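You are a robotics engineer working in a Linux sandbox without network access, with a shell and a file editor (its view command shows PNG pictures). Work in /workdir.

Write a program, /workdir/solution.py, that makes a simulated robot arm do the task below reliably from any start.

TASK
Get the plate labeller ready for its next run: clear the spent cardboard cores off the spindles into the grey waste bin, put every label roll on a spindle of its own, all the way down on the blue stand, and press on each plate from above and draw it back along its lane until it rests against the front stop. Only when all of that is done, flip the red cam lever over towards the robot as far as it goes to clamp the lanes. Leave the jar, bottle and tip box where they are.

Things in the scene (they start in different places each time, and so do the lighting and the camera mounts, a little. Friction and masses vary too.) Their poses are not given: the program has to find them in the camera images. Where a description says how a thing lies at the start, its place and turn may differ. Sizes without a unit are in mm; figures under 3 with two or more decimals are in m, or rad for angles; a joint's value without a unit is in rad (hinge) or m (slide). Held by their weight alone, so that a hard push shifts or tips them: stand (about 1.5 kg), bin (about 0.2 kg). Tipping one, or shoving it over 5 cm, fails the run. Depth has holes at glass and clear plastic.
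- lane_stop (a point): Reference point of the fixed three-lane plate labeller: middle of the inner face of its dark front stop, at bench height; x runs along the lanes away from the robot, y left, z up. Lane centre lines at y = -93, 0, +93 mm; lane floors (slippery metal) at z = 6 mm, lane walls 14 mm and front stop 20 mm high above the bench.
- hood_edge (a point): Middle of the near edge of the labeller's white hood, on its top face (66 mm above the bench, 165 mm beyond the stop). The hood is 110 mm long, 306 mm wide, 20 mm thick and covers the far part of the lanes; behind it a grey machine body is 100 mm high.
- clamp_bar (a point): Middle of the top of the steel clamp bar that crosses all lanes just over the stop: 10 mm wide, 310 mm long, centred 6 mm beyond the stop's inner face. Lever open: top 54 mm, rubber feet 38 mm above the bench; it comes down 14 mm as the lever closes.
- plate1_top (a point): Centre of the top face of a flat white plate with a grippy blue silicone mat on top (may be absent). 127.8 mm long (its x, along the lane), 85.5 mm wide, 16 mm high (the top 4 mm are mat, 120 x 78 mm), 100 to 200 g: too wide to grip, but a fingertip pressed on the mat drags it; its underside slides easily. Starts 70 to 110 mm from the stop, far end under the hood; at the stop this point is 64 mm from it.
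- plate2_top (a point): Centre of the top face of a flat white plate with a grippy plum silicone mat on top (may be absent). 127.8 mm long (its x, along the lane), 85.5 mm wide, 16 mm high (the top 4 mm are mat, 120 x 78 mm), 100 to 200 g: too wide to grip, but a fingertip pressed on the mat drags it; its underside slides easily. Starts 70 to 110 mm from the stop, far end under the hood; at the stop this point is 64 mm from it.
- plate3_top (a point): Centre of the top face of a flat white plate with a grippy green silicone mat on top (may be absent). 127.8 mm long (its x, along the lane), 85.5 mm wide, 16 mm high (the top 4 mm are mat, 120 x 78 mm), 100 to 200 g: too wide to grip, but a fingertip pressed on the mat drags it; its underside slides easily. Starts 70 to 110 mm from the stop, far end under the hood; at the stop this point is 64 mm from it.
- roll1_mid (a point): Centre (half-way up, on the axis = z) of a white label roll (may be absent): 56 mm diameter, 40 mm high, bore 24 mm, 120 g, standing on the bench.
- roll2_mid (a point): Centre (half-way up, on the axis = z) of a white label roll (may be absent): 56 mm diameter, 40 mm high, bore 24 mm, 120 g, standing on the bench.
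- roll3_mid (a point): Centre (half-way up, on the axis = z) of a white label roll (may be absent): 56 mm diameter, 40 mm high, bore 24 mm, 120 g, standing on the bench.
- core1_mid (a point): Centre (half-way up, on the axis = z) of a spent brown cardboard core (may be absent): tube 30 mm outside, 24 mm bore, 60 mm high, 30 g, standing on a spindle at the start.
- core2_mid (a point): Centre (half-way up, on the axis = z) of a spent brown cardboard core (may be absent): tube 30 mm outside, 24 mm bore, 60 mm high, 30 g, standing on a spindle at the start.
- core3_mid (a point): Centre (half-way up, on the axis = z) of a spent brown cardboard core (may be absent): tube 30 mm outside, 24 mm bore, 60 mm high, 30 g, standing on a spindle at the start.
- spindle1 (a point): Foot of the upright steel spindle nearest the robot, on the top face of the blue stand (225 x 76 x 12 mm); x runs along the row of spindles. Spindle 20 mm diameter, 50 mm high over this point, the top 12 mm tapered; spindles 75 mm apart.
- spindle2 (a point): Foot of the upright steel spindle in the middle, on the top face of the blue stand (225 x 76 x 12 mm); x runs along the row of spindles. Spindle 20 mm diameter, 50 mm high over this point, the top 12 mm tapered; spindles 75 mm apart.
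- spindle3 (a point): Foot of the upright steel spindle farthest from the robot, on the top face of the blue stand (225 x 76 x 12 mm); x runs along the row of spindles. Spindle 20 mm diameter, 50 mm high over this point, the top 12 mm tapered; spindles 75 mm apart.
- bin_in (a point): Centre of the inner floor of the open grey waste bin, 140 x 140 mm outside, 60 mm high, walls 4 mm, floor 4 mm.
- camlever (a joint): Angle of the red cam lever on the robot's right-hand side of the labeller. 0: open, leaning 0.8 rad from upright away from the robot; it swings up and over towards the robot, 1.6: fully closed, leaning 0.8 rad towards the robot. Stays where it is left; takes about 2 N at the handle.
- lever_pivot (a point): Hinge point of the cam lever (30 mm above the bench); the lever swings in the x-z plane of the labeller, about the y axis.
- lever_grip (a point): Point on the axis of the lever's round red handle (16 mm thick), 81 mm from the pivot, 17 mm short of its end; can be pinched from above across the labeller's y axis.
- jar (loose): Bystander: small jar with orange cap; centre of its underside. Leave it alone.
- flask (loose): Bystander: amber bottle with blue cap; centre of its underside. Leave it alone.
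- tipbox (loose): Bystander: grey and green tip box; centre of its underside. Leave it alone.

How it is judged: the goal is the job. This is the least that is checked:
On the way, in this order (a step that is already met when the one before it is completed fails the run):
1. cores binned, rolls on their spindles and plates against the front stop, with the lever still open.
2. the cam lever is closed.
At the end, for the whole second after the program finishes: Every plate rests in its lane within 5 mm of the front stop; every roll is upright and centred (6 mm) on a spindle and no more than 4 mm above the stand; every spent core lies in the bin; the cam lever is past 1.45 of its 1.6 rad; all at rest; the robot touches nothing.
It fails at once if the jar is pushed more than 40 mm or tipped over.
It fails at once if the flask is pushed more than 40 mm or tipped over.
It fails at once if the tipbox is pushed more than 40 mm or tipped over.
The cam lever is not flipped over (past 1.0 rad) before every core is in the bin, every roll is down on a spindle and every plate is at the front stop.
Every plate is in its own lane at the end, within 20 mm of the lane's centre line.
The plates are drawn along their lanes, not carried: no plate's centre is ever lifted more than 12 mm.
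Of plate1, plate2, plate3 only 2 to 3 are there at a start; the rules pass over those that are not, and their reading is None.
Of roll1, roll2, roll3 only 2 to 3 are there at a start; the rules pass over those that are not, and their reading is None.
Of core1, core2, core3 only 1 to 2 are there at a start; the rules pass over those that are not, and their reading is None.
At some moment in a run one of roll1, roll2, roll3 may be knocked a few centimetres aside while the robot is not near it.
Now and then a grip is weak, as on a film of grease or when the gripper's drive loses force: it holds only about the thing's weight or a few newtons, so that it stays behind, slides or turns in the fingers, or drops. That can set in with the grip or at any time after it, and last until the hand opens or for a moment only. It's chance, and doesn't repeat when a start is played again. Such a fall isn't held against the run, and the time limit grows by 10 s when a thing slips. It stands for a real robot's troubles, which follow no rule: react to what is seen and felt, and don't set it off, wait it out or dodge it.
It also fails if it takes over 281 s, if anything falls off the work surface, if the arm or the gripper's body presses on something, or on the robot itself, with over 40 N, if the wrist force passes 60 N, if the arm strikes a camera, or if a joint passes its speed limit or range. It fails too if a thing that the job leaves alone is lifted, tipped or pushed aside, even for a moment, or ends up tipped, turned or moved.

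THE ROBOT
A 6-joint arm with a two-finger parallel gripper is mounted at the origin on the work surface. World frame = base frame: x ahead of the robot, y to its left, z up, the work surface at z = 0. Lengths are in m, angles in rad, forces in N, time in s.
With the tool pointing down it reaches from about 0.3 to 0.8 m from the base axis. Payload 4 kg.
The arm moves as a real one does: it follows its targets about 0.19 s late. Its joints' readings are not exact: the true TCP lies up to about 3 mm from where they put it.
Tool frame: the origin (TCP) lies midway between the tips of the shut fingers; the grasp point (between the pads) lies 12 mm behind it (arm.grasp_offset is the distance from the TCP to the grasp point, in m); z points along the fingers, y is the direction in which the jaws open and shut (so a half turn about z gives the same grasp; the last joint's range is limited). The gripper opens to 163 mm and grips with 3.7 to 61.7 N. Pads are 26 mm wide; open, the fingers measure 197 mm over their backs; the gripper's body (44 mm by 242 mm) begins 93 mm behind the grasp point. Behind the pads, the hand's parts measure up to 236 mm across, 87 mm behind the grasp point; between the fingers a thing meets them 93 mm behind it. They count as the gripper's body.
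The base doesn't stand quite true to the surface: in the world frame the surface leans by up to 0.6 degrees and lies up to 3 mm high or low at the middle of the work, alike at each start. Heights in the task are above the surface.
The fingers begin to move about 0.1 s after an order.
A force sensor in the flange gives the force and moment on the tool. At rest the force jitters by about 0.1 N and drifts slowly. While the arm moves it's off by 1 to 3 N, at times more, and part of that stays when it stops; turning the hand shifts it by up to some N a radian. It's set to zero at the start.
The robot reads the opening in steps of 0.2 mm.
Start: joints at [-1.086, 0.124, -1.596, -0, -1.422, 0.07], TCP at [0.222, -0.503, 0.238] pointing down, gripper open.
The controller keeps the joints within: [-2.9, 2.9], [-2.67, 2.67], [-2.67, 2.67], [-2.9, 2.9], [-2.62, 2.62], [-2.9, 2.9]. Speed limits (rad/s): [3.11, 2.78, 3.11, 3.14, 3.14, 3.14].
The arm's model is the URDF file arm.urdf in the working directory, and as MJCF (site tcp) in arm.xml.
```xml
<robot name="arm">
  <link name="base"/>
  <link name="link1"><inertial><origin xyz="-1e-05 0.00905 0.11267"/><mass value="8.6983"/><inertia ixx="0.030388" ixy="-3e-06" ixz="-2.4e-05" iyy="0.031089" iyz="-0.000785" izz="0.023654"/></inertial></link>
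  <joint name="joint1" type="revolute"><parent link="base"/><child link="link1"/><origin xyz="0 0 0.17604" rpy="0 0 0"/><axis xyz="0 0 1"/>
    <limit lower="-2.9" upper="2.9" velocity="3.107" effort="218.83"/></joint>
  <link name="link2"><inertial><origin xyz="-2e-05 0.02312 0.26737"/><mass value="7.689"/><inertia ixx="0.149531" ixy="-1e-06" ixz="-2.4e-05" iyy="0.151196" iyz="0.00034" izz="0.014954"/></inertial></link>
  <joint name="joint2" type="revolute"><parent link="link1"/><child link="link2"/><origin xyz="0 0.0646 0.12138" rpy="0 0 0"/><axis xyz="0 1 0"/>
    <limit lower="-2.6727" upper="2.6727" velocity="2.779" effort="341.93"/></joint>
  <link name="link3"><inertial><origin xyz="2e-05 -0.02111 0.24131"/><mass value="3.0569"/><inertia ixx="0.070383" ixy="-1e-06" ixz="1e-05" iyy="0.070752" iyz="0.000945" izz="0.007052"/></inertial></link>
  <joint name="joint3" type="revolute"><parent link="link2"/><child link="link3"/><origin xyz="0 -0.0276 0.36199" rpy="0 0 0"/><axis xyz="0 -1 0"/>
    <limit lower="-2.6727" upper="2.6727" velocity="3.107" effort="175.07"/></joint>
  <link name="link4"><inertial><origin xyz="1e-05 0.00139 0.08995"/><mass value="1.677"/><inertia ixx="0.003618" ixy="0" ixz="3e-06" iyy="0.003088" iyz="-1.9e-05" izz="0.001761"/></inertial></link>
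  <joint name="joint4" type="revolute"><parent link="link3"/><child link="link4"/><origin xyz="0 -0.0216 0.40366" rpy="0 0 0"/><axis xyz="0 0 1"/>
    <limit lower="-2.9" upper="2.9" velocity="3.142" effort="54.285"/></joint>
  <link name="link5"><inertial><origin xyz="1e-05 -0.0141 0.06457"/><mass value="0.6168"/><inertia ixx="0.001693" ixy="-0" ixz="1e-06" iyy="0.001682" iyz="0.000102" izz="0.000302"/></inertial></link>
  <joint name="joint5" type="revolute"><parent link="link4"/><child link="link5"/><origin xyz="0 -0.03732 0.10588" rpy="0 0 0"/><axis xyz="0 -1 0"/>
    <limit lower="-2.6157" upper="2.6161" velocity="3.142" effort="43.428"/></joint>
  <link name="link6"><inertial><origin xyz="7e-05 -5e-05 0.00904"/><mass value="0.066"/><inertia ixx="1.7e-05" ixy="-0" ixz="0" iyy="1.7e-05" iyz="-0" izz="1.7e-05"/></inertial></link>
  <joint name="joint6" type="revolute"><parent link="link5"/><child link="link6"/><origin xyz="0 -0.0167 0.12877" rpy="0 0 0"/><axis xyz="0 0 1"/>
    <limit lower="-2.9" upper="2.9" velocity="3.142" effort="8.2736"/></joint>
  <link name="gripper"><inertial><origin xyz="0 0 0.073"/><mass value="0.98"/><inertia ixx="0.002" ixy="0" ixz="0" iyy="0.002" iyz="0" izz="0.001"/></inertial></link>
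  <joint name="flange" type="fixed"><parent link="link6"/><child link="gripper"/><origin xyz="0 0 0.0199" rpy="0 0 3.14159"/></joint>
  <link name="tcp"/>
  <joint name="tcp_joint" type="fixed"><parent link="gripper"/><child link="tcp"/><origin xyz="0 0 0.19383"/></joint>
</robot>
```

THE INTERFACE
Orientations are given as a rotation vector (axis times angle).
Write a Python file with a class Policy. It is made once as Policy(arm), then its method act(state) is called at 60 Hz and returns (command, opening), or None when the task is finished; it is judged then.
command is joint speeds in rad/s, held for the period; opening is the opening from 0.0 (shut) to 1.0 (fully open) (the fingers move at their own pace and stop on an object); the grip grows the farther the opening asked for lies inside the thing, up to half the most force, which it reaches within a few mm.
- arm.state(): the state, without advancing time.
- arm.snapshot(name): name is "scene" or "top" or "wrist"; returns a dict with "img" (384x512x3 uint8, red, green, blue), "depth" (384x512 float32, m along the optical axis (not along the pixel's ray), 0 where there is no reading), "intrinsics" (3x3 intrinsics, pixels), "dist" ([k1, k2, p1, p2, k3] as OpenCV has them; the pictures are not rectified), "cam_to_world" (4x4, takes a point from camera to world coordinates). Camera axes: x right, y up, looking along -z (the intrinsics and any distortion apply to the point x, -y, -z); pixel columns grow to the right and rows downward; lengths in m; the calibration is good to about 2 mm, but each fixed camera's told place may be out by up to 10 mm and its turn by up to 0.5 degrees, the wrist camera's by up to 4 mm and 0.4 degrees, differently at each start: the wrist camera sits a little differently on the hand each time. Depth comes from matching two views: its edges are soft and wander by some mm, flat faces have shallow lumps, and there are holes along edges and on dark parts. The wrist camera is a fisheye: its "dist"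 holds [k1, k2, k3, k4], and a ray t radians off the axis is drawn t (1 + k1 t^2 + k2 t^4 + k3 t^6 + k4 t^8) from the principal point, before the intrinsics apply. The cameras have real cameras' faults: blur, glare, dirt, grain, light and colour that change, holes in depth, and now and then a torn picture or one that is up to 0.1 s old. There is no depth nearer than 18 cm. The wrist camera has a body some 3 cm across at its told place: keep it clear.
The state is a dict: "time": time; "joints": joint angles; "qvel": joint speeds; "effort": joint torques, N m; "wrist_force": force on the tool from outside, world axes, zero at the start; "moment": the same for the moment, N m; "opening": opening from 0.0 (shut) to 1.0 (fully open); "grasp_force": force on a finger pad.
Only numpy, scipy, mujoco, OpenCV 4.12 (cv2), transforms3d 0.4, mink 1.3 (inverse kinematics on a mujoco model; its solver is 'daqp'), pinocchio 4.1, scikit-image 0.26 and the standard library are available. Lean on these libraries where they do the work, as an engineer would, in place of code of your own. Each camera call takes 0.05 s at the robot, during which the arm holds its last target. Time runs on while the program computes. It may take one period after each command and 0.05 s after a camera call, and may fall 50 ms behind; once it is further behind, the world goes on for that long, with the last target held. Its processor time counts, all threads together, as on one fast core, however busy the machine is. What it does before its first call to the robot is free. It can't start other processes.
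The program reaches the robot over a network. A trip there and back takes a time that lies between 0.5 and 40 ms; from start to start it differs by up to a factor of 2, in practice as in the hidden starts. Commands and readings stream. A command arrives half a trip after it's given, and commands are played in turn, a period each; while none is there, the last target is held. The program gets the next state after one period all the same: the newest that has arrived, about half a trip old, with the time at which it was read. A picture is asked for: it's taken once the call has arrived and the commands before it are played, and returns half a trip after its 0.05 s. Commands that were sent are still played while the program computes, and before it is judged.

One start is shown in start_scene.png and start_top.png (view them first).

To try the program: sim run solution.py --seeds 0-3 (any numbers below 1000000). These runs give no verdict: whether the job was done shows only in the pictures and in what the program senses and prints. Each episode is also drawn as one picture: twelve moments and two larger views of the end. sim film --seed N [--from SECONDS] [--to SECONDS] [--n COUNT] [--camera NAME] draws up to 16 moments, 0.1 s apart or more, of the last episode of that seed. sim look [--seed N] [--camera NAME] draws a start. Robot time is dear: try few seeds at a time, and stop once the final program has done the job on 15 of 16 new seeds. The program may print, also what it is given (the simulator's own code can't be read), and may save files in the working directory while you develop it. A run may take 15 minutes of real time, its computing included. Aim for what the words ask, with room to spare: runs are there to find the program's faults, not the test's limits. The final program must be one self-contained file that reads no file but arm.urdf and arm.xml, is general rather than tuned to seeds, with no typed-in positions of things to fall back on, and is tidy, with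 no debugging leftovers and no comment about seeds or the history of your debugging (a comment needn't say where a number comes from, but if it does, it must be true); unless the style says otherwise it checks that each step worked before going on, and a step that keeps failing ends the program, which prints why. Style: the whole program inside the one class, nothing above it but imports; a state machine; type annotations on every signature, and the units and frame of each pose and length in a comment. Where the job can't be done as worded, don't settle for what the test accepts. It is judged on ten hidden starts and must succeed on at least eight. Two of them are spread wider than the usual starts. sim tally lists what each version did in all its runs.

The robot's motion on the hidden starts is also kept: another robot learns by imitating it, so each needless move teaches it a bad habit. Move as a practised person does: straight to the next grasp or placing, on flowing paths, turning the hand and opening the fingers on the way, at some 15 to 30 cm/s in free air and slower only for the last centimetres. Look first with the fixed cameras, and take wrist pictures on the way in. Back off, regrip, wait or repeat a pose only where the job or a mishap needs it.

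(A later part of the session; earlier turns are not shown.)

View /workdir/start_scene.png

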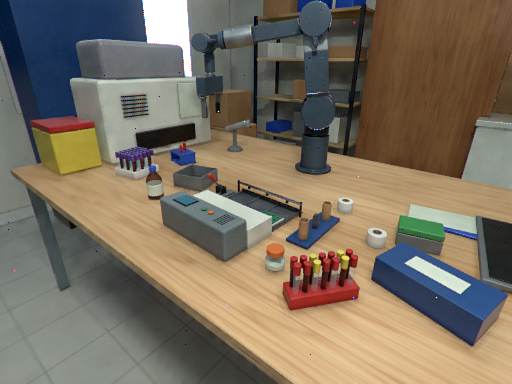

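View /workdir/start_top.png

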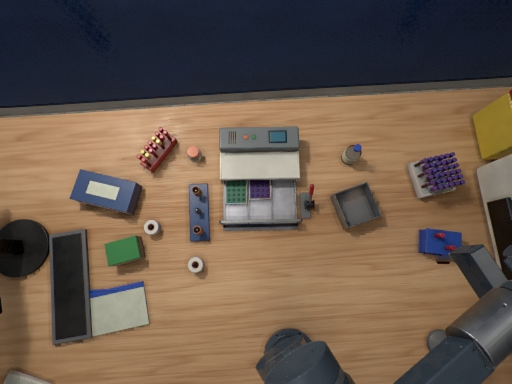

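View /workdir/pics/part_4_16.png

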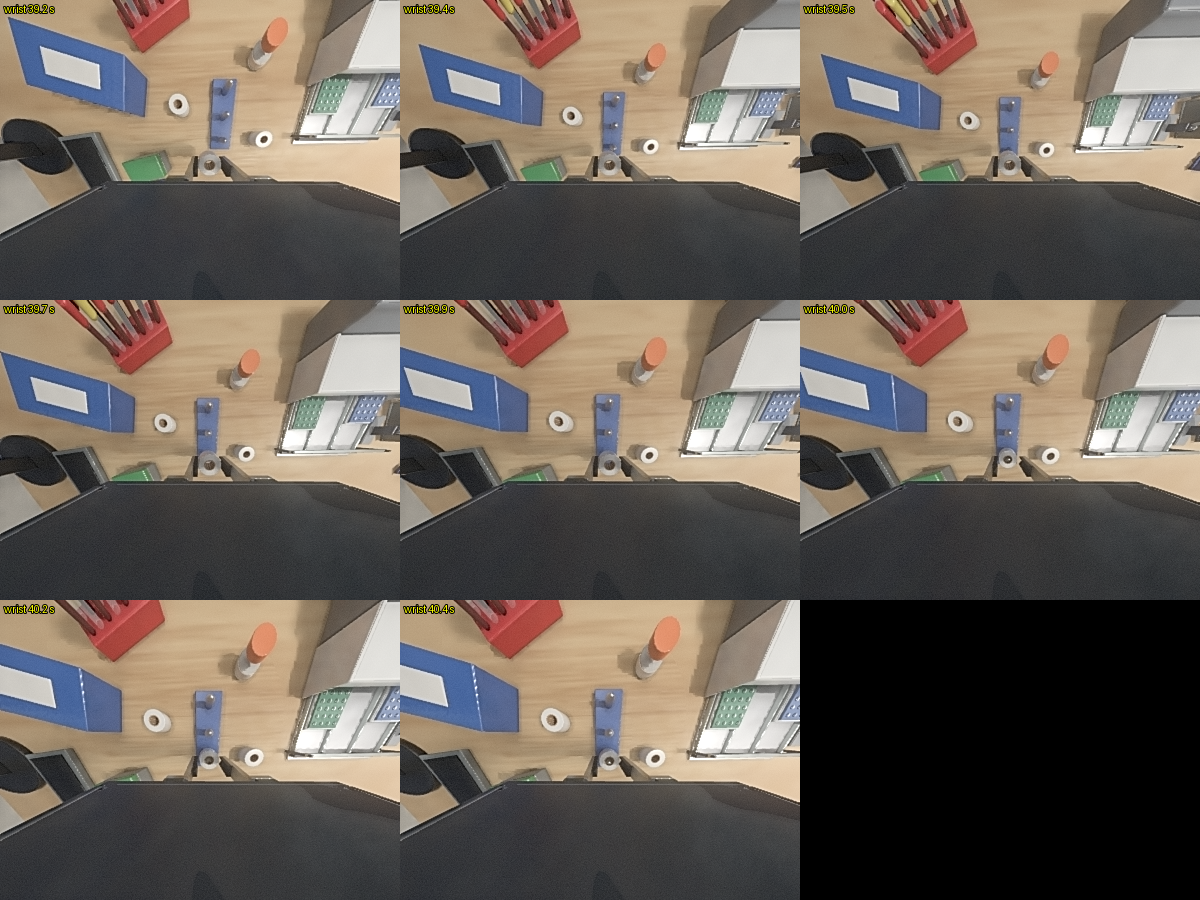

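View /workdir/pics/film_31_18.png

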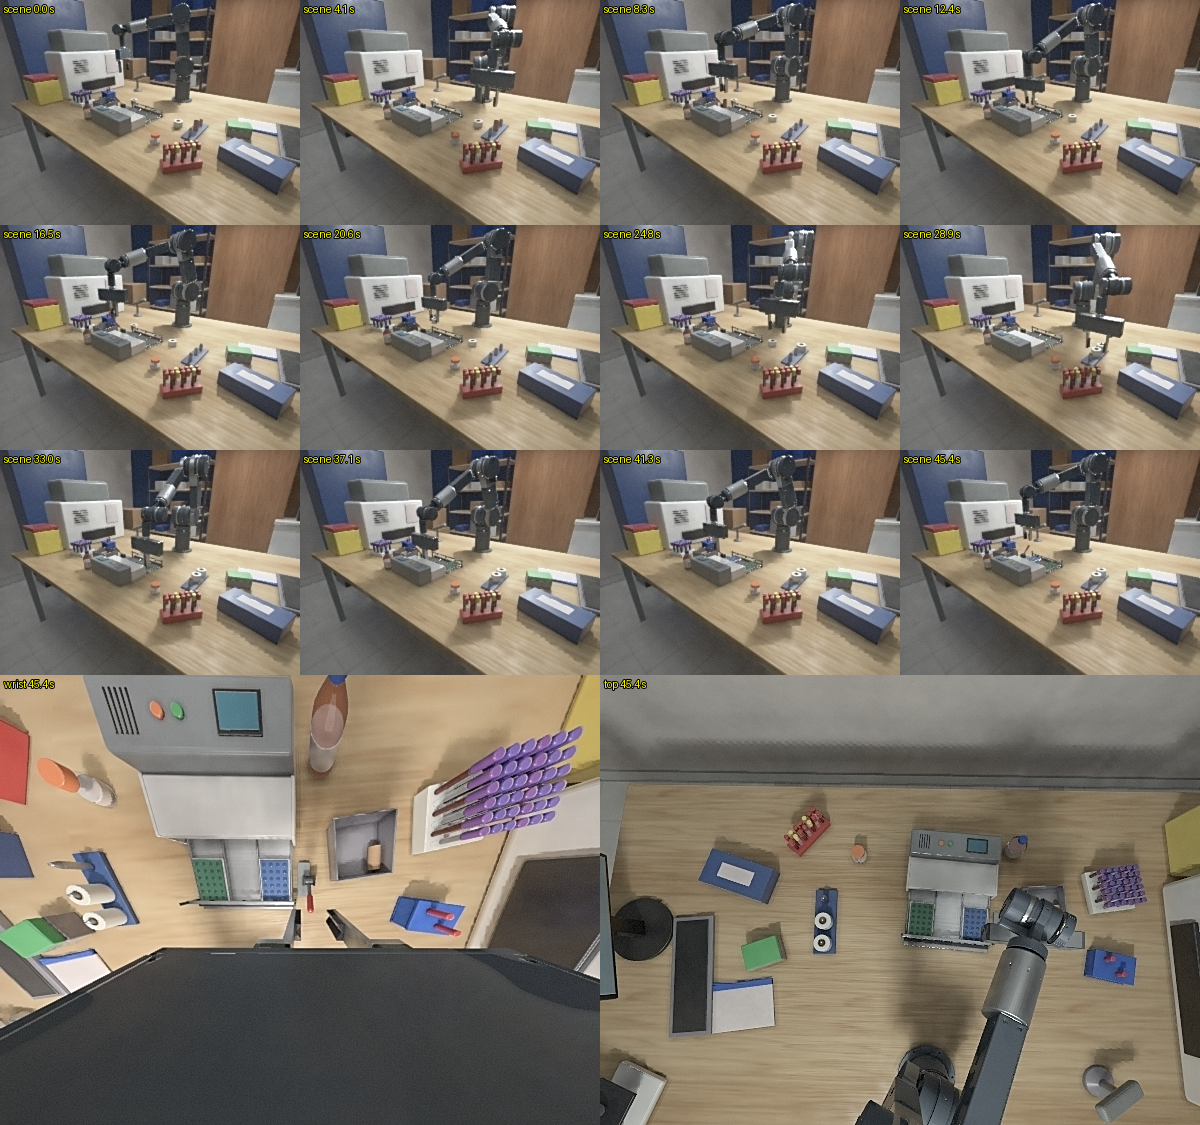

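```bash
cd /workdir && cat > dev/a.py <<'E'
from ed import Ed
e=Ed()
e.rep('''        """Notes that the held thing did not get to its place."""
''','''        """Notes that the held thing did not get to its place, and keeps the fingers from coming down on it."""
        for pose in (self.lead, *self.leads):
            pose[2] = max(pose[2], self.hand[2])
''')
e.rep('''            print(f"Stopped in state '{name}': {reason}")
''','''            print(f"Stopped in state '{name}': {reason}")
            self._halt()
''')
e.rep('''    def _tare(self) -> None:
''','''    def _tare(self) -> None:
        """Takes the present wrist force as that without contact."""
''')
e.rep('''    def _holding(self) -> bool:
''','''    def _holding(self) -> bool:
        """Whether the pads feel anything between them."""
''')
e.rep('''    def _wait(self, seconds: float) -> Motion:
''','''    def _wait(self, seconds: float) -> Motion:
        """Keeps the lead where it is."""
''')
e.rep('''    def act(self, state: dict[str, Any]) -> Optional[Command]:
''','''    def act(self, state: dict[str, Any]) -> Optional[Command]:
        """Takes in the readings and runs the state machine for one period."""
''')
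e.save()
E
python dev/a.py; sed -n 17,520p solution.py; python - <<'E'
import ast
t=ast.parse(open('/workdir/solution.py').read())
print([type(n).__name__ for n in t.body])
for n in ast.walk(t):
    if isinstance(n,ast.Lambda): print('lambda',n.lineno)
    if isinstance(n,ast.FunctionDef):
        if n.returns is None or any(a.annotation is None and a.arg!='self' for a in n.args.args): print('unannotated',n.name)
import re
src=open('/workdir/solution.py').read()
for name in set(re.findall(r'def (_\w+)',src))|set(re.findall(r'\b([A-Z][A-Z_]{2,})\b',src))|set(re.findall(r'self\.(\w+)',src)):
    if len(re.findall(r'\b'+name+r'\b',src))<2: print('unused',name)
E
```

```text
class Policy:
    """Readies the plate labeller: cores to the bin, rolls on spindles, plates forward, lever over.

    A state machine: each state is a generator that yields one command per period and
    returns the name of the next state.

    Units are m, rad, s and N throughout, speeds are in m/s. Frames and poses:
      world      the robot's base frame; x, y and z are in it unless said otherwise.
      height     distance above the bench, which is not quite the world's z = 0.
      hand pose  [x, y, z, yaw, tilt] of the TCP in the world. At yaw = tilt = 0 the fingers point
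                 down, the jaws move along y and the camera is on the +x side; tilt is about the
                 jaw axis.
      place      [x, y, z, yaw] of a thing's own frame in the world, z being that of the bench there.
    """

    Command = tuple[np.ndarray, float]  # joint speeds (rad/s), opening (0 to 1)
    Motion = Generator[Command, None, bool]  # returns whether it ran its course
    State = Generator[Command, None, str]  # returns the next state

    class Layer(NamedTuple):
        """A thing's outline at one height: a rounded rectangle, m, in the thing's frame."""
        height: float  # of the face, above what the thing stands on
        half_x: float
        half_y: float
        corner: float = 0.0  # corner radius
        wall: float = 1.0  # hollow beyond this distance inside the outline
        centres: tuple[float, ...] = (0.0,)  # x of each copy of the outline
        slack: float = 0.0  # extra height error allowed on thin or curved parts
        covered: bool = False  # whether higher things may stand on it

    @dataclass(eq=False)
    class Thing:
        """What is known of one thing."""
        shape: str
        place: np.ndarray  # m and rad, world
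        base: float = 0.0  # m, height of its lowest point
        lean: float = 0.0  # rad by which a roll's or core's axis leans from upright towards its own x
        spread: np.ndarray = field(default_factory=np.array([0.015, 0.015, 0.003, 0.03]).copy)  # m, rad, place's sigma

    @dataclass
    class Shot:
        """One picture with its depth turned into points."""
        camera: str
        raw: dict[str, Any]
        pose: np.ndarray  # 4x4, camera (x right, y down, z forward) to world, m
        points: np.ndarray  # m, world, per pixel; NaN without depth
        height: np.ndarray  # m above the bench, per pixel
        bench: np.ndarray  # world z of the bench = bench @ (x, y, 1), m
        drift: np.ndarray  # sigma that the hand's motion adds to a place seen here, m and rad

    class Match(NamedTuple):
        """Where an outline fits a picture best."""
        place: np.ndarray  # m and rad, world
        play: np.ndarray  # by how much the place may differ and fit about as well, m and rad
        fit: float  # -1 to 1; at most `shown`
        shown: float  # share of the outline that the picture shows

    class Fit(NamedTuple):
        """A way to hold the hand among the things around it."""
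        merit: float  # m, the room, with a little for a wide opening and a small turn
        turn: float  # rad about z
        gap: float  # m, opening
        room: float  # m left around the hand

    class GiveUp(Exception):
        """A step keeps failing."""

    # Motion.
    DT = 1 / 60  # s
    FAST, NEAR, SLOW, TOUCH = 0.27, 0.18, 0.05, 0.012  # m/s: free air, up and down, last cm, contact
    TURN_RATE = 1.3  # rad/s
    BLEND = 21  # periods over which corners are rounded
    HEADROOM = 0.025  # m kept above things while travelling
    BUMP = 15.0  # N, an unforeseen contact
    SLIGHT_TURNS, ANY_TURNS = np.linspace(-0.6, 0.6, 9), np.linspace(-np.pi / 2, np.pi / 2, 21)  # rad
    PRESS = 14.0  # N on a plate's mat
    TRIES = 5

    # Gripper, m, tool frame.
    STROKE = 0.163
    GRASP_BACK = 0.012  # grasp point behind the TCP
    FINGER_THICK, FINGER_HALF_WIDTH = 0.017, 0.015
    BODY_BACK, BODY_HALF_X, BODY_HALF_Y = 0.104, 0.022, 0.121
    PAD_CORNER = 0.0115  # |x| of the pads' outer corners
    PAD_ROUNDING = 0.0008  # by which blur sets those corners back in a picture
    FIRM = 0.008  # how far inside a thing the opening is asked for
    LIGHT = 0.0003  # the same for a grip in which a blocked thing slides before the wrist force gets high

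    # Things, m, each in its own frame; the labeller's is at lane_stop.
    ROLL_WIDTH, ROLL_HEIGHT = 0.056, 0.040
    CORE_WIDTH, CORE_HEIGHT = 0.030, 0.060
    STAND_TOP, SPINDLE_TOP = 0.012, 0.062
    SPINDLES = (-0.075, 0.0, 0.075)  # x
    LANES = (0.093, 0.0, -0.093)  # y, in working order
    PLATE_LENGTH, PLATE_TOP = 0.1278, 0.022
    BAR_X, HOOD_X = 0.011, 0.165  # the lanes are open from above between these
    PIVOT_HEIGHT, LEVER_ARM, HANDLE_WIDTH = 0.030, 0.081, 0.016
    HUB_HALF, HUB_TOP = 0.012, 0.040  # half length and height of the hub around the pivot
    LEVER_LEAN = 0.8  # rad from upright: + open, - closed
    SHAPES = {
        "labeller": (Layer(0.066, 0.055, 0.153, centres=(0.220,)),
                     Layer(0.052, 0.005, 0.155, centres=(0.006,), slack=0.008)),
        "stand": (Layer(0.012, 0.1125, 0.038, covered=True),),
        "spindles": (Layer(0.055, 0.011, 0.011, 0.011, centres=SPINDLES, slack=0.018),),
        "bin": (Layer(0.052, 0.073, 0.073, wall=0.011, slack=0.015),),
        "roll": (Layer(0.040, 0.028, 0.028, 0.028, wall=0.016),),
    }
    TUBES = {"roll": (ROLL_WIDTH, ROLL_HEIGHT), "core": (CORE_WIDTH, CORE_HEIGHT)}  # outer diameter and length
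    BORE = 0.024
    RIGHTING = 0.5  # rad of lean from which a roll surely falls back upright
    GRIP_BELOW = {"roll": 0.010, "core": 0.004}  # TCP below the middle of the thing
    SURE = 0.6  # least fit of an outline, as a share of what is shown of it

    # Height map of the work area, m, world.
    MAP_ORIGIN, MAP_CELL, MAP_SIZE = np.array([0.15, -0.70]), 0.005, (170, 280)

    def __init__(self, arm: Any) -> None:
        self.arm = arm
        model = mujoco.MjModel.from_xml_path("arm.xml")
        self.target = mink.Configuration(model)  # joint targets sent so far
        self.actual = mink.Configuration(model)  # joints as read
        self.task = mink.FrameTask("tcp", "site", position_cost=1.0, orientation_cost=1.0)
        self.limits = [mink.ConfigurationLimit(model, min_distance_from_limits=0.05),
                       mink.VelocityLimit(model, {f"joint{i + 1}": 2.2 for i in range(6)})]
        window = np.bartlett(self.BLEND + 2)[1:-1]
        self.blend = window / window.sum()

        self.now: dict[str, Any] = {}
        self.hand = np.zeros(5)  # hand pose as read
        self.lead = np.zeros(5)  # hand pose that runs along straight legs; the target is its moving average
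        self.home = np.zeros(5)  # hand pose at the start, clear of the top camera's view
        self.leads: deque[np.ndarray] = deque(maxlen=self.BLEND)
        self.hands: deque[np.ndarray] = deque(maxlen=4)
        self.forces: deque[np.ndarray] = deque(maxlen=15)  # N, world
        self.rest_force = np.zeros(3)  # N, world, wrist reading without contact
        self.gap = self.STROKE  # m, opening asked for
        self.eased = False  # whether the grip is kept light
        self.held: Optional[Policy.Thing] = None
        self.grips: deque[float] = deque(maxlen=4)  # N, the latest pad forces
        self.hang = 0.0  # m that the held thing reaches below the TCP

        self.rays: dict[str, np.ndarray] = {}
        self.templates: dict[tuple[Policy.Layer, float], np.ndarray] = {}
        self.told_mount: Optional[np.ndarray] = None  # 4x4, wrist camera to tool, m
        self.mount_fixes: list[np.ndarray] = []  # m, tool frame, true minus told wrist camera place
        self.slopes: list[np.ndarray] = []  # the bench's dz/dx and dz/dy in each picture
        self.top_fix = np.zeros(2)  # m, world x and y, true minus told for what the top camera sees
        self.top_fixed = False
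        self.relief = np.zeros(self.MAP_SIZE, np.float32)  # m, heights of all but the rolls and cores
        self.unseen = np.ones(self.MAP_SIZE, bool)  # cells whose height is only a safe guess

        self.labeller: Optional[Policy.Thing] = None
        self.stand: Optional[Policy.Thing] = None
        self.bin: Optional[Policy.Thing] = None
        self.lever: Optional[Policy.Thing] = None  # its frame is at the pivot's foot
        self.spindles: list[Optional[str]] = []  # what each spindle holds
        self.loose: list[Policy.Thing] = []  # rolls and cores neither on a spindle nor in the bin
        self.plates: dict[float, float] = {}  # lane y -> gap to the stop, m, of plates still to draw
        self.mat_fix: Optional[float] = None  # m, felt minus seen z of the mats
        self.lean = 0.0  # rad, the lever's, from upright away from the robot
        self.binned = 0  # cores in the bin
        self.missing: Optional[str] = None  # "roll" or "core" that has been lost
        self.failures: Counter[str] = Counter()
        self.machine = self._run()

    def act(self, state: dict[str, Any]) -> Optional[Command]:
        """Takes in the readings and runs the state machine for one period."""
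        self.now = state
        self.actual.update(state["joints"])
        tool = self._tool()
        yaw = np.arctan2(tool[0, 1], -tool[1, 1])  # rad, world
        yaw = self.lead[3] + self._wrap(yaw - self.lead[3], 2 * np.pi)
        self.hand = np.array([*tool[:3, 3], yaw, -np.arcsin(tool[2, 0])])
        self.hands.append(self.hand)
        self.forces.append(np.asarray(state["wrist_force"]))
        self.grips.append(state["grasp_force"])
        return next(self.machine, None)

    def _run(self) -> Generator[Command, None, None]:
        """Steps from state to state until the job is done or given up."""
        states = {"survey": self._survey, "choose": self._choose, "pull core": self._pull_core,
                  "pick": self._pick, "bin core": self._bin_core, "mount roll": self._mount_roll,
                  "set down": self._set_down, "search": self._search, "draw plate": self._draw_plate,
                  "close lever": self._close_lever}
        name = "survey"
        try:
            while name != "done":
                name = yield from states[name]()
        except self.GiveUp as reason:
            print(f"Stopped in state '{name}': {reason}")
            self._halt()
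        yield from self._settle()

    def _failed(self, what: str) -> None:
        """Counts a failed step and ends the program when it keeps failing."""
        self.failures[what] += 1
        print(f"{self.now['time']:.1f} s: {what}")
        if self.failures[what] >= self.TRIES:
            raise self.GiveUp(f"{what}, {self.TRIES} times")

    def _confirm(self, check: Callable[[], bool]) -> Motion:
        """Checks a step on the way out of it and, if that leaves a doubt, once more at rest."""
        if check():
            return True
        yield from self._settle()
        return check()

    # ---------------------------------------------------------------- states

    def _survey(self) -> State:
        """Finds everything with the top camera."""
        self.target.update(self.now["joints"])
        self.home = self.hand.copy()
        self._halt()
        while True:
            self._shoot("wrist")
            problem = self._read_scene(self._shoot("top", 3))
            if problem is None:
                return "choose"
            self._failed(problem)
            yield from self._wait(0.2)

    def _choose(self) -> State:
        """Takes the next part of the job; the lever comes last."""
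        yield from ()
        if self.missing:
            return "search"
        if any(thing.shape == "core" for thing in self.loose):
            return "pick"
        if "core" in self.spindles:
            return "pull core"
        if self.loose:
            return "pick"
        if self.spindles.count("roll") < 2:
            self.missing = "roll"
            return "search"
        return "draw plate" if self.plates else "close lever"

    def _pull_core(self) -> State:
        """Grips a core on its spindle and draws it off."""
        index = self.spindles.index("core")
        grip = self.CORE_HEIGHT / 2 - self.GRIP_BELOW["core"]  # m, TCP above the core's foot
        turn = 0.0  # rad, hand from the stand

        def aim() -> np.ndarray:
            """Hand pose of the grip."""
            return self._at(self.stand, self.SPINDLES[index], 0, self.STAND_TOP + grip, turn)

        def look() -> bool:
            self._see_stand(self._shoot("wrist"))
            return self.spindles[index] == "core"

        self._open(self.CORE_WIDTH + 0.034)
        yield from self._head_for(aim() + [0, 0, 0.1, 0, 0])
        _, turn, gap, _ = self._fit_hand(aim(), self.CORE_WIDTH + 0.004, self.SLIGHT_TURNS)
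        self._open(gap)
        if not ((yield from self._reach(aim, look)) and (yield from self._grip(self.CORE_WIDTH))):
            self._failed("no hold on a core")
            self._open(gap)
            yield from self._move(self._raised(0.06), self.NEAR)
            return "choose"
        self.spindles[index] = None
        self.held, self.hang = self.Thing("core", self.stand.place.copy()), grip
        self._disturb(self.stand)
        if not (yield from self._move(self._raised(0.085), self.NEAR)):
            return self._lost()
        return "bin core"

    def _bin_core(self) -> State:
        """Carries the held core into the bin and sees that it is there."""
        side = 0.028 if self.binned % 2 else -0.028  # m along the jaw axis, so that two cores do not meet
        turn = self.lead[3] - self.bin.place[3]  # rad, hand from the bin
        height = max(0.042 + self.hang, 0.072)  # m, of the TCP: the core clears a lying one, the fingers the rim

        def aim() -> np.ndarray:
            """Hand pose of the release."""
            return self._at(self.bin, -side * np.sin(turn), side * np.cos(turn), height, turn)

        def look() -> bool:
            self._see(self._shoot("wrist"), self.bin)
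            return True

        def in_bin() -> bool:
            return self._bin_cover(self._shoot("wrist"), aim()[:2]) > 0.08

        arrived = yield from self._reach(aim, look, drop=0.05, looks=1)
        if not (arrived and (yield from self._settle(self.BUMP, 0.007))):
            return self._lost()
        yield from self._let_go(self.CORE_WIDTH + 0.034)
        yield from self._move(self._raised(0.055), self.NEAR)
        if (yield from self._confirm(in_bin)):
            self.binned += 1
            self.failures.clear()
        else:
            self._failed("the core is not to be seen in the bin")
            self.missing = "core"
        return "choose"

    def _pick(self) -> State:
        """Picks up the nearest loose thing, cores before rolls."""
        due = [thing for thing in self.loose if thing.shape == "core"] or self.loose
        thing = due[int(np.argmin([np.linalg.norm(thing.place[:2] - self.lead[:2]) for thing in due]))]
        width, length = self.TUBES[thing.shape]  # m
        turn = 0.0  # rad, hand from the thing
        planned = np.full(4, np.inf)  # the thing's place when the grip was chosen
        tight = sighted = False

        def aim() -> np.ndarray:
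            """Hand pose of the grip, which is chosen afresh when the thing turns out to lie otherwise."""
            nonlocal turn, width, planned, tight
            self._face(thing, self.stand.place[3])
            height = thing.base + self._half_height(thing.shape, thing.lean) - self.GRIP_BELOW[thing.shape]
            if np.any(np.abs(thing.place - planned) > (0.008, 0.008, 0.008, 0.2)):
                planned, width = thing.place.copy(), self.TUBES[thing.shape][0]
                pose = self._at(thing, 0, 0, height)
                fit = self._fit_hand(pose, width, np.zeros(1) if abs(thing.lean) > self.RIGHTING else self.ANY_TURNS)
                if thing.shape == "core" and abs(thing.lean) > 1.3 and fit.room < 0.004:  # try it by its ends
                    by_ends = self._fit_hand(pose, length, -np.sign(thing.place[3:]) * np.pi / 2)
                    fit, width = max((fit, width), (by_ends, length))
                turn, tight = fit.turn, fit.room < 0.002
                self._open(fit.gap)
            return self._at(thing, 0, 0, height, turn)

        def look() -> bool:
            nonlocal sighted
            shot = self._shoot("wrist")
            if thing.shape == "roll" and not thing.lean:
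                sighted |= self._see(shot, thing, 0.035 if sighted else 0.08)
            else:
                sighted |= self._see_fallen(shot, thing)
            return sighted or np.linalg.norm(self.hand[:2] - thing.place[:2]) > 0.04

        def cramped() -> bool:
            return tight

        self._open(width + 0.030)
        yield from self._head_for(self._at(thing, 0, 0, 0.11))
        self.loose.remove(thing)
        if not ((yield from self._reach(aim, look, cramped=cramped)) and sighted and (yield from self._grip(width))):
            self._failed(f"no hold on a {thing.shape}")
            self.missing = thing.shape
            return "search"
        self.held, self.hang = thing, self.hand[2] - thing.place[2] - thing.base
        if not (yield from self._move(self._raised(0.05), self.NEAR)):
            return self._lost()
        if thing.shape == "core":
            return "bin core"
        return "set down" if thing.lean else "mount roll"

    def _mount_roll(self) -> State:
        """Lowers the held roll over the nearest free spindle and sees that it is down on the stand."""
        free = [i for i, content in enumerate(self.spindles) if content is None]
        if not free:
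            raise self.GiveUp("no spindle is free for the roll")
        seats = [self._at(self.stand, self.SPINDLES[i], 0, self.STAND_TOP + self.hang) for i in free]  # hand poses
        nearest = seats[int(np.argmin([np.linalg.norm(seat[:2] - self.lead[:2]) for seat in seats]))]
        if not (yield from self._head_for(nearest + [0, 0, 0.085, 0, 0])):
            return self._lost()
        fits = [self._fit_hand(seat, self.ROLL_WIDTH, self.SLIGHT_TURNS) for seat in seats]
        best = int(np.argmax([min(fit.merit, 0.008) - 0.01 * np.linalg.norm(seat[:2] - self.lead[:2])
                              for fit, seat in zip(fits, seats)]))
        index, (_, turn, gap, _) = free[best], fits[best]

        def pose(underside: float) -> np.ndarray:
            """Hand pose with the roll's underside at this height (m) on the spindle's axis."""
            return self._at(self.stand, self.SPINDLES[index], 0, underside + self.hang, turn)

        def seated() -> bool:
            self._see_stand(self._shoot("wrist"))
            return self.spindles[index] == "roll"

        if not (yield from self._travel(pose(self.SPINDLE_TOP + 0.035), short=0.03)):
            return self._lost()
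        self._see_stand(self._shoot("wrist"))
        if not (yield from self._travel(pose(self.SPINDLE_TOP + 0.035))):
            return self._lost()
        self.eased = True
        down = yield from self._move(pose(self.SPINDLE_TOP + 0.004), 0.13)
        self._tare()
        down = down and (yield from self._move(pose(self.SPINDLE_TOP - 0.012), self.SLOW, 8.0))
        down = down and (yield from self._move(pose(self.STAND_TOP + 0.003), 0.09, 8.0))
        down = down and (yield from self._settle(8.0, 0.005))
        self._disturb(self.stand)
        if not down and not self._holding():
            return self._lost()
        if not down and self.hand[2] > pose(self.SPINDLE_TOP - 0.018)[2]:
            self._failed("the roll caught on its spindle")
            self.stand.spread[:2] = 0.008  # m: it is not quite where it was thought to be
            self._open(self.ROLL_WIDTH - self.FIRM)
            return "set down" if (yield from self._move(pose(self.SPINDLE_TOP + 0.035), 0.09)) else self._lost()
        yield from self._let_go(gap)
        yield from self._move(self._raised(0.095), self.NEAR)
        if (yield from self._confirm(seated)):
            self.failures.clear()
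        else:
            self._failed("the roll is not to be seen down on its spindle")
            self.missing = "roll"
        return "choose"

    def _set_down(self) -> State:
        """Stands a roll that sits askew in the hand on the bench, tilted far enough back to tip upright."""
        left = float(np.clip(self.held.lean, -self.RIGHTING, self.RIGHTING))  # rad of lean that it is let go with
        tilt = left - self.held.lean  # rad
        spot = self._free_spot(0.16, 0.12) if tilt else self._free_spot(0.08)  # m, world x and y
        yaw = -np.sign(tilt) * np.pi / 2 if tilt else self.lead[3]  # rad, world: a tilted hand leans towards -y
        height = self._half_height("roll", left) - self.GRIP_BELOW["roll"] * np.cos(tilt) + 0.003  # m, of the TCP
        pose = np.array([*spot, self.stand.place[2] + height, yaw, tilt])  # hand pose of the release
        arrived = yield from self._travel(np.array([*spot, pose[2] + 0.08, yaw, 0.0]))
        arrived = arrived and (yield from self._move(pose + [0, 0, 0.035, 0, 0], self.NEAR))
        if not (arrived and (yield from self._settle())):
            return self._lost()
        self._tare()
        self.eased = True
        if (yield from self._move(pose, 0.03, 6.0)):
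            yield from self._settle(6.0)
        self._open(self.ROLL_WIDTH + 0.030)
        self.held, self.hang, self.missing = None, 0.0, "roll"
        yield from self._wait(0.3)
        return "search"

    def _lost(self) -> str:
        """Notes that the held thing did not get to its place, and keeps the fingers from coming down on it."""
        for pose in (self.lead, *self.leads):
            pose[2] = max(pose[2], self.hand[2])
        self.missing = self.held.shape
        self.held, self.hang = None, 0.0
        self._failed(f"lost hold of a {self.missing}")
        return "search"

    def _search(self) -> State:
        """Finds a roll or core that is unaccounted for: from here, over each new hump, then with the arm aside."""
        self._open(max(self.gap, self._width() + 0.020))
        yield from self._move(self._raised(max(0.115 - self.lead[2], 0.0)), self.NEAR)
        self._open(max(self.gap, 0.10))
        vantage = here = np.array([*self.lead[:4], 0.0])  # hand poses
        radius = np.linalg.norm(here[:2])  # m from the base
        drawn_in = np.array([*(here[:2] * max(radius - 0.12, 0.32) / radius), 0.2, self.stand.place[3], 0.0])
        spare = [drawn_in, self.home]  # hand poses that clear the top camera's view
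        visited: list[np.ndarray] = []  # m, world x and y
        while True:
            yield from self._travel(vantage)
            yield from self._settle()
            humps = self._find_missing()
            if humps is None:
                self.missing = None
                return "choose"
            humps = [hump for hump in humps if all(np.linalg.norm(hump - spot) > 0.04 for spot in visited)]
            if humps and len(visited) < self.TRIES:
                visited.append(humps[int(np.argmin([np.linalg.norm(hump - here[:2]) for hump in humps]))])
                vantage = np.array([*(visited[-1] - (0.025, 0.0)), 0.14, 0.0, 0.0])  # fingers clear of the hump
            elif spare:
                vantage = spare.pop(0)
            else:
                raise self.GiveUp(f"a {self.missing} is nowhere to be seen")

    def _draw_plate(self) -> State:
        """Presses the shut fingers on a plate's mat, draws the plate to the front stop and sees that it is there."""
        lane = next(iter(self.plates))  # m, labeller y
        turn = self._fit_hand(self._at(self.labeller, self.HOOD_X - 0.02, lane, self.PLATE_TOP), 0.0,
                              np.array([0.0, -0.15, 0.15, np.pi / 2]), sweep=0.115).turn  # rad, hand from the labeller
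        room = self.FINGER_HALF_WIDTH * np.cos(turn) + self.FINGER_THICK * abs(np.sin(turn)) + 0.004  # m around the TCP
        farthest, nearest = self.HOOD_X - room, self.BAR_X + room  # m, labeller x of the TCP

        def press_x() -> float:
            """Where to press (m, labeller x): as far from the hood now as from the bar at the end."""
            return min(farthest, (farthest + nearest + self.plates[lane]) / 2)

        def aim() -> np.ndarray:
            """Hand pose just above the mat."""
            above = 0.005 if self.mat_fix is None else self.mat_fix + 0.0025
            return self._at(self.labeller, press_x(), lane, self.PLATE_TOP + above, turn)

        def look() -> bool:
            self._see_lanes(self._shoot("wrist"))
            return True

        def at_stop() -> bool:
            return lane in self._see_lanes(self._shoot("wrist")) and self.plates[lane] < 0.003

        self._open(0.0)
        drop, looks = (0.1, 3) if self.mat_fix is None else (0.065, 0)  # later plates are seen from the one before
        if (yield from self._reach(aim, look, drop, looks)):
            if (yield from self._touch(self._at(self.labeller, press_x(), lane, self.PLATE_TOP))):
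                yield from self._drag(self.plates[lane], press_x() - nearest)
        yield from self._move(self._raised(0.08), self.NEAR)
        if (yield from self._confirm(at_stop)):
            del self.plates[lane]
        else:
            self._failed(f"the plate in lane {self.LANES.index(lane) + 1} from the left is not at the stop")
        return "choose"

    def _close_lever(self) -> State:
        """Pinches the handle, swings it over to its stop and sees that it stays there."""
        def pose(lean: float) -> np.ndarray:
            """Hand pose that holds the handle at this lean (rad)."""
            height = self.PIVOT_HEIGHT + self.LEVER_ARM * np.cos(lean) - self.GRASP_BACK
            return self._at(self.lever, self.LEVER_ARM * np.sin(lean), 0, height)

        def aim() -> np.ndarray:
            return pose(self.lean)

        def look() -> bool:
            self._see_lever(self._shoot("wrist"))
            return True
['ImportFrom', 'ImportFrom', 'ImportFrom', 'ImportFrom', 'Import', 'Import', 'Import', 'Import', 'ImportFrom', 'ImportFrom', 'ImportFrom', 'ImportFrom', 'ImportFrom', 'ClassDef']
unused MORPH_CLOSE
unused ZYX
unused __init__
unused INTER_LINEAR
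```

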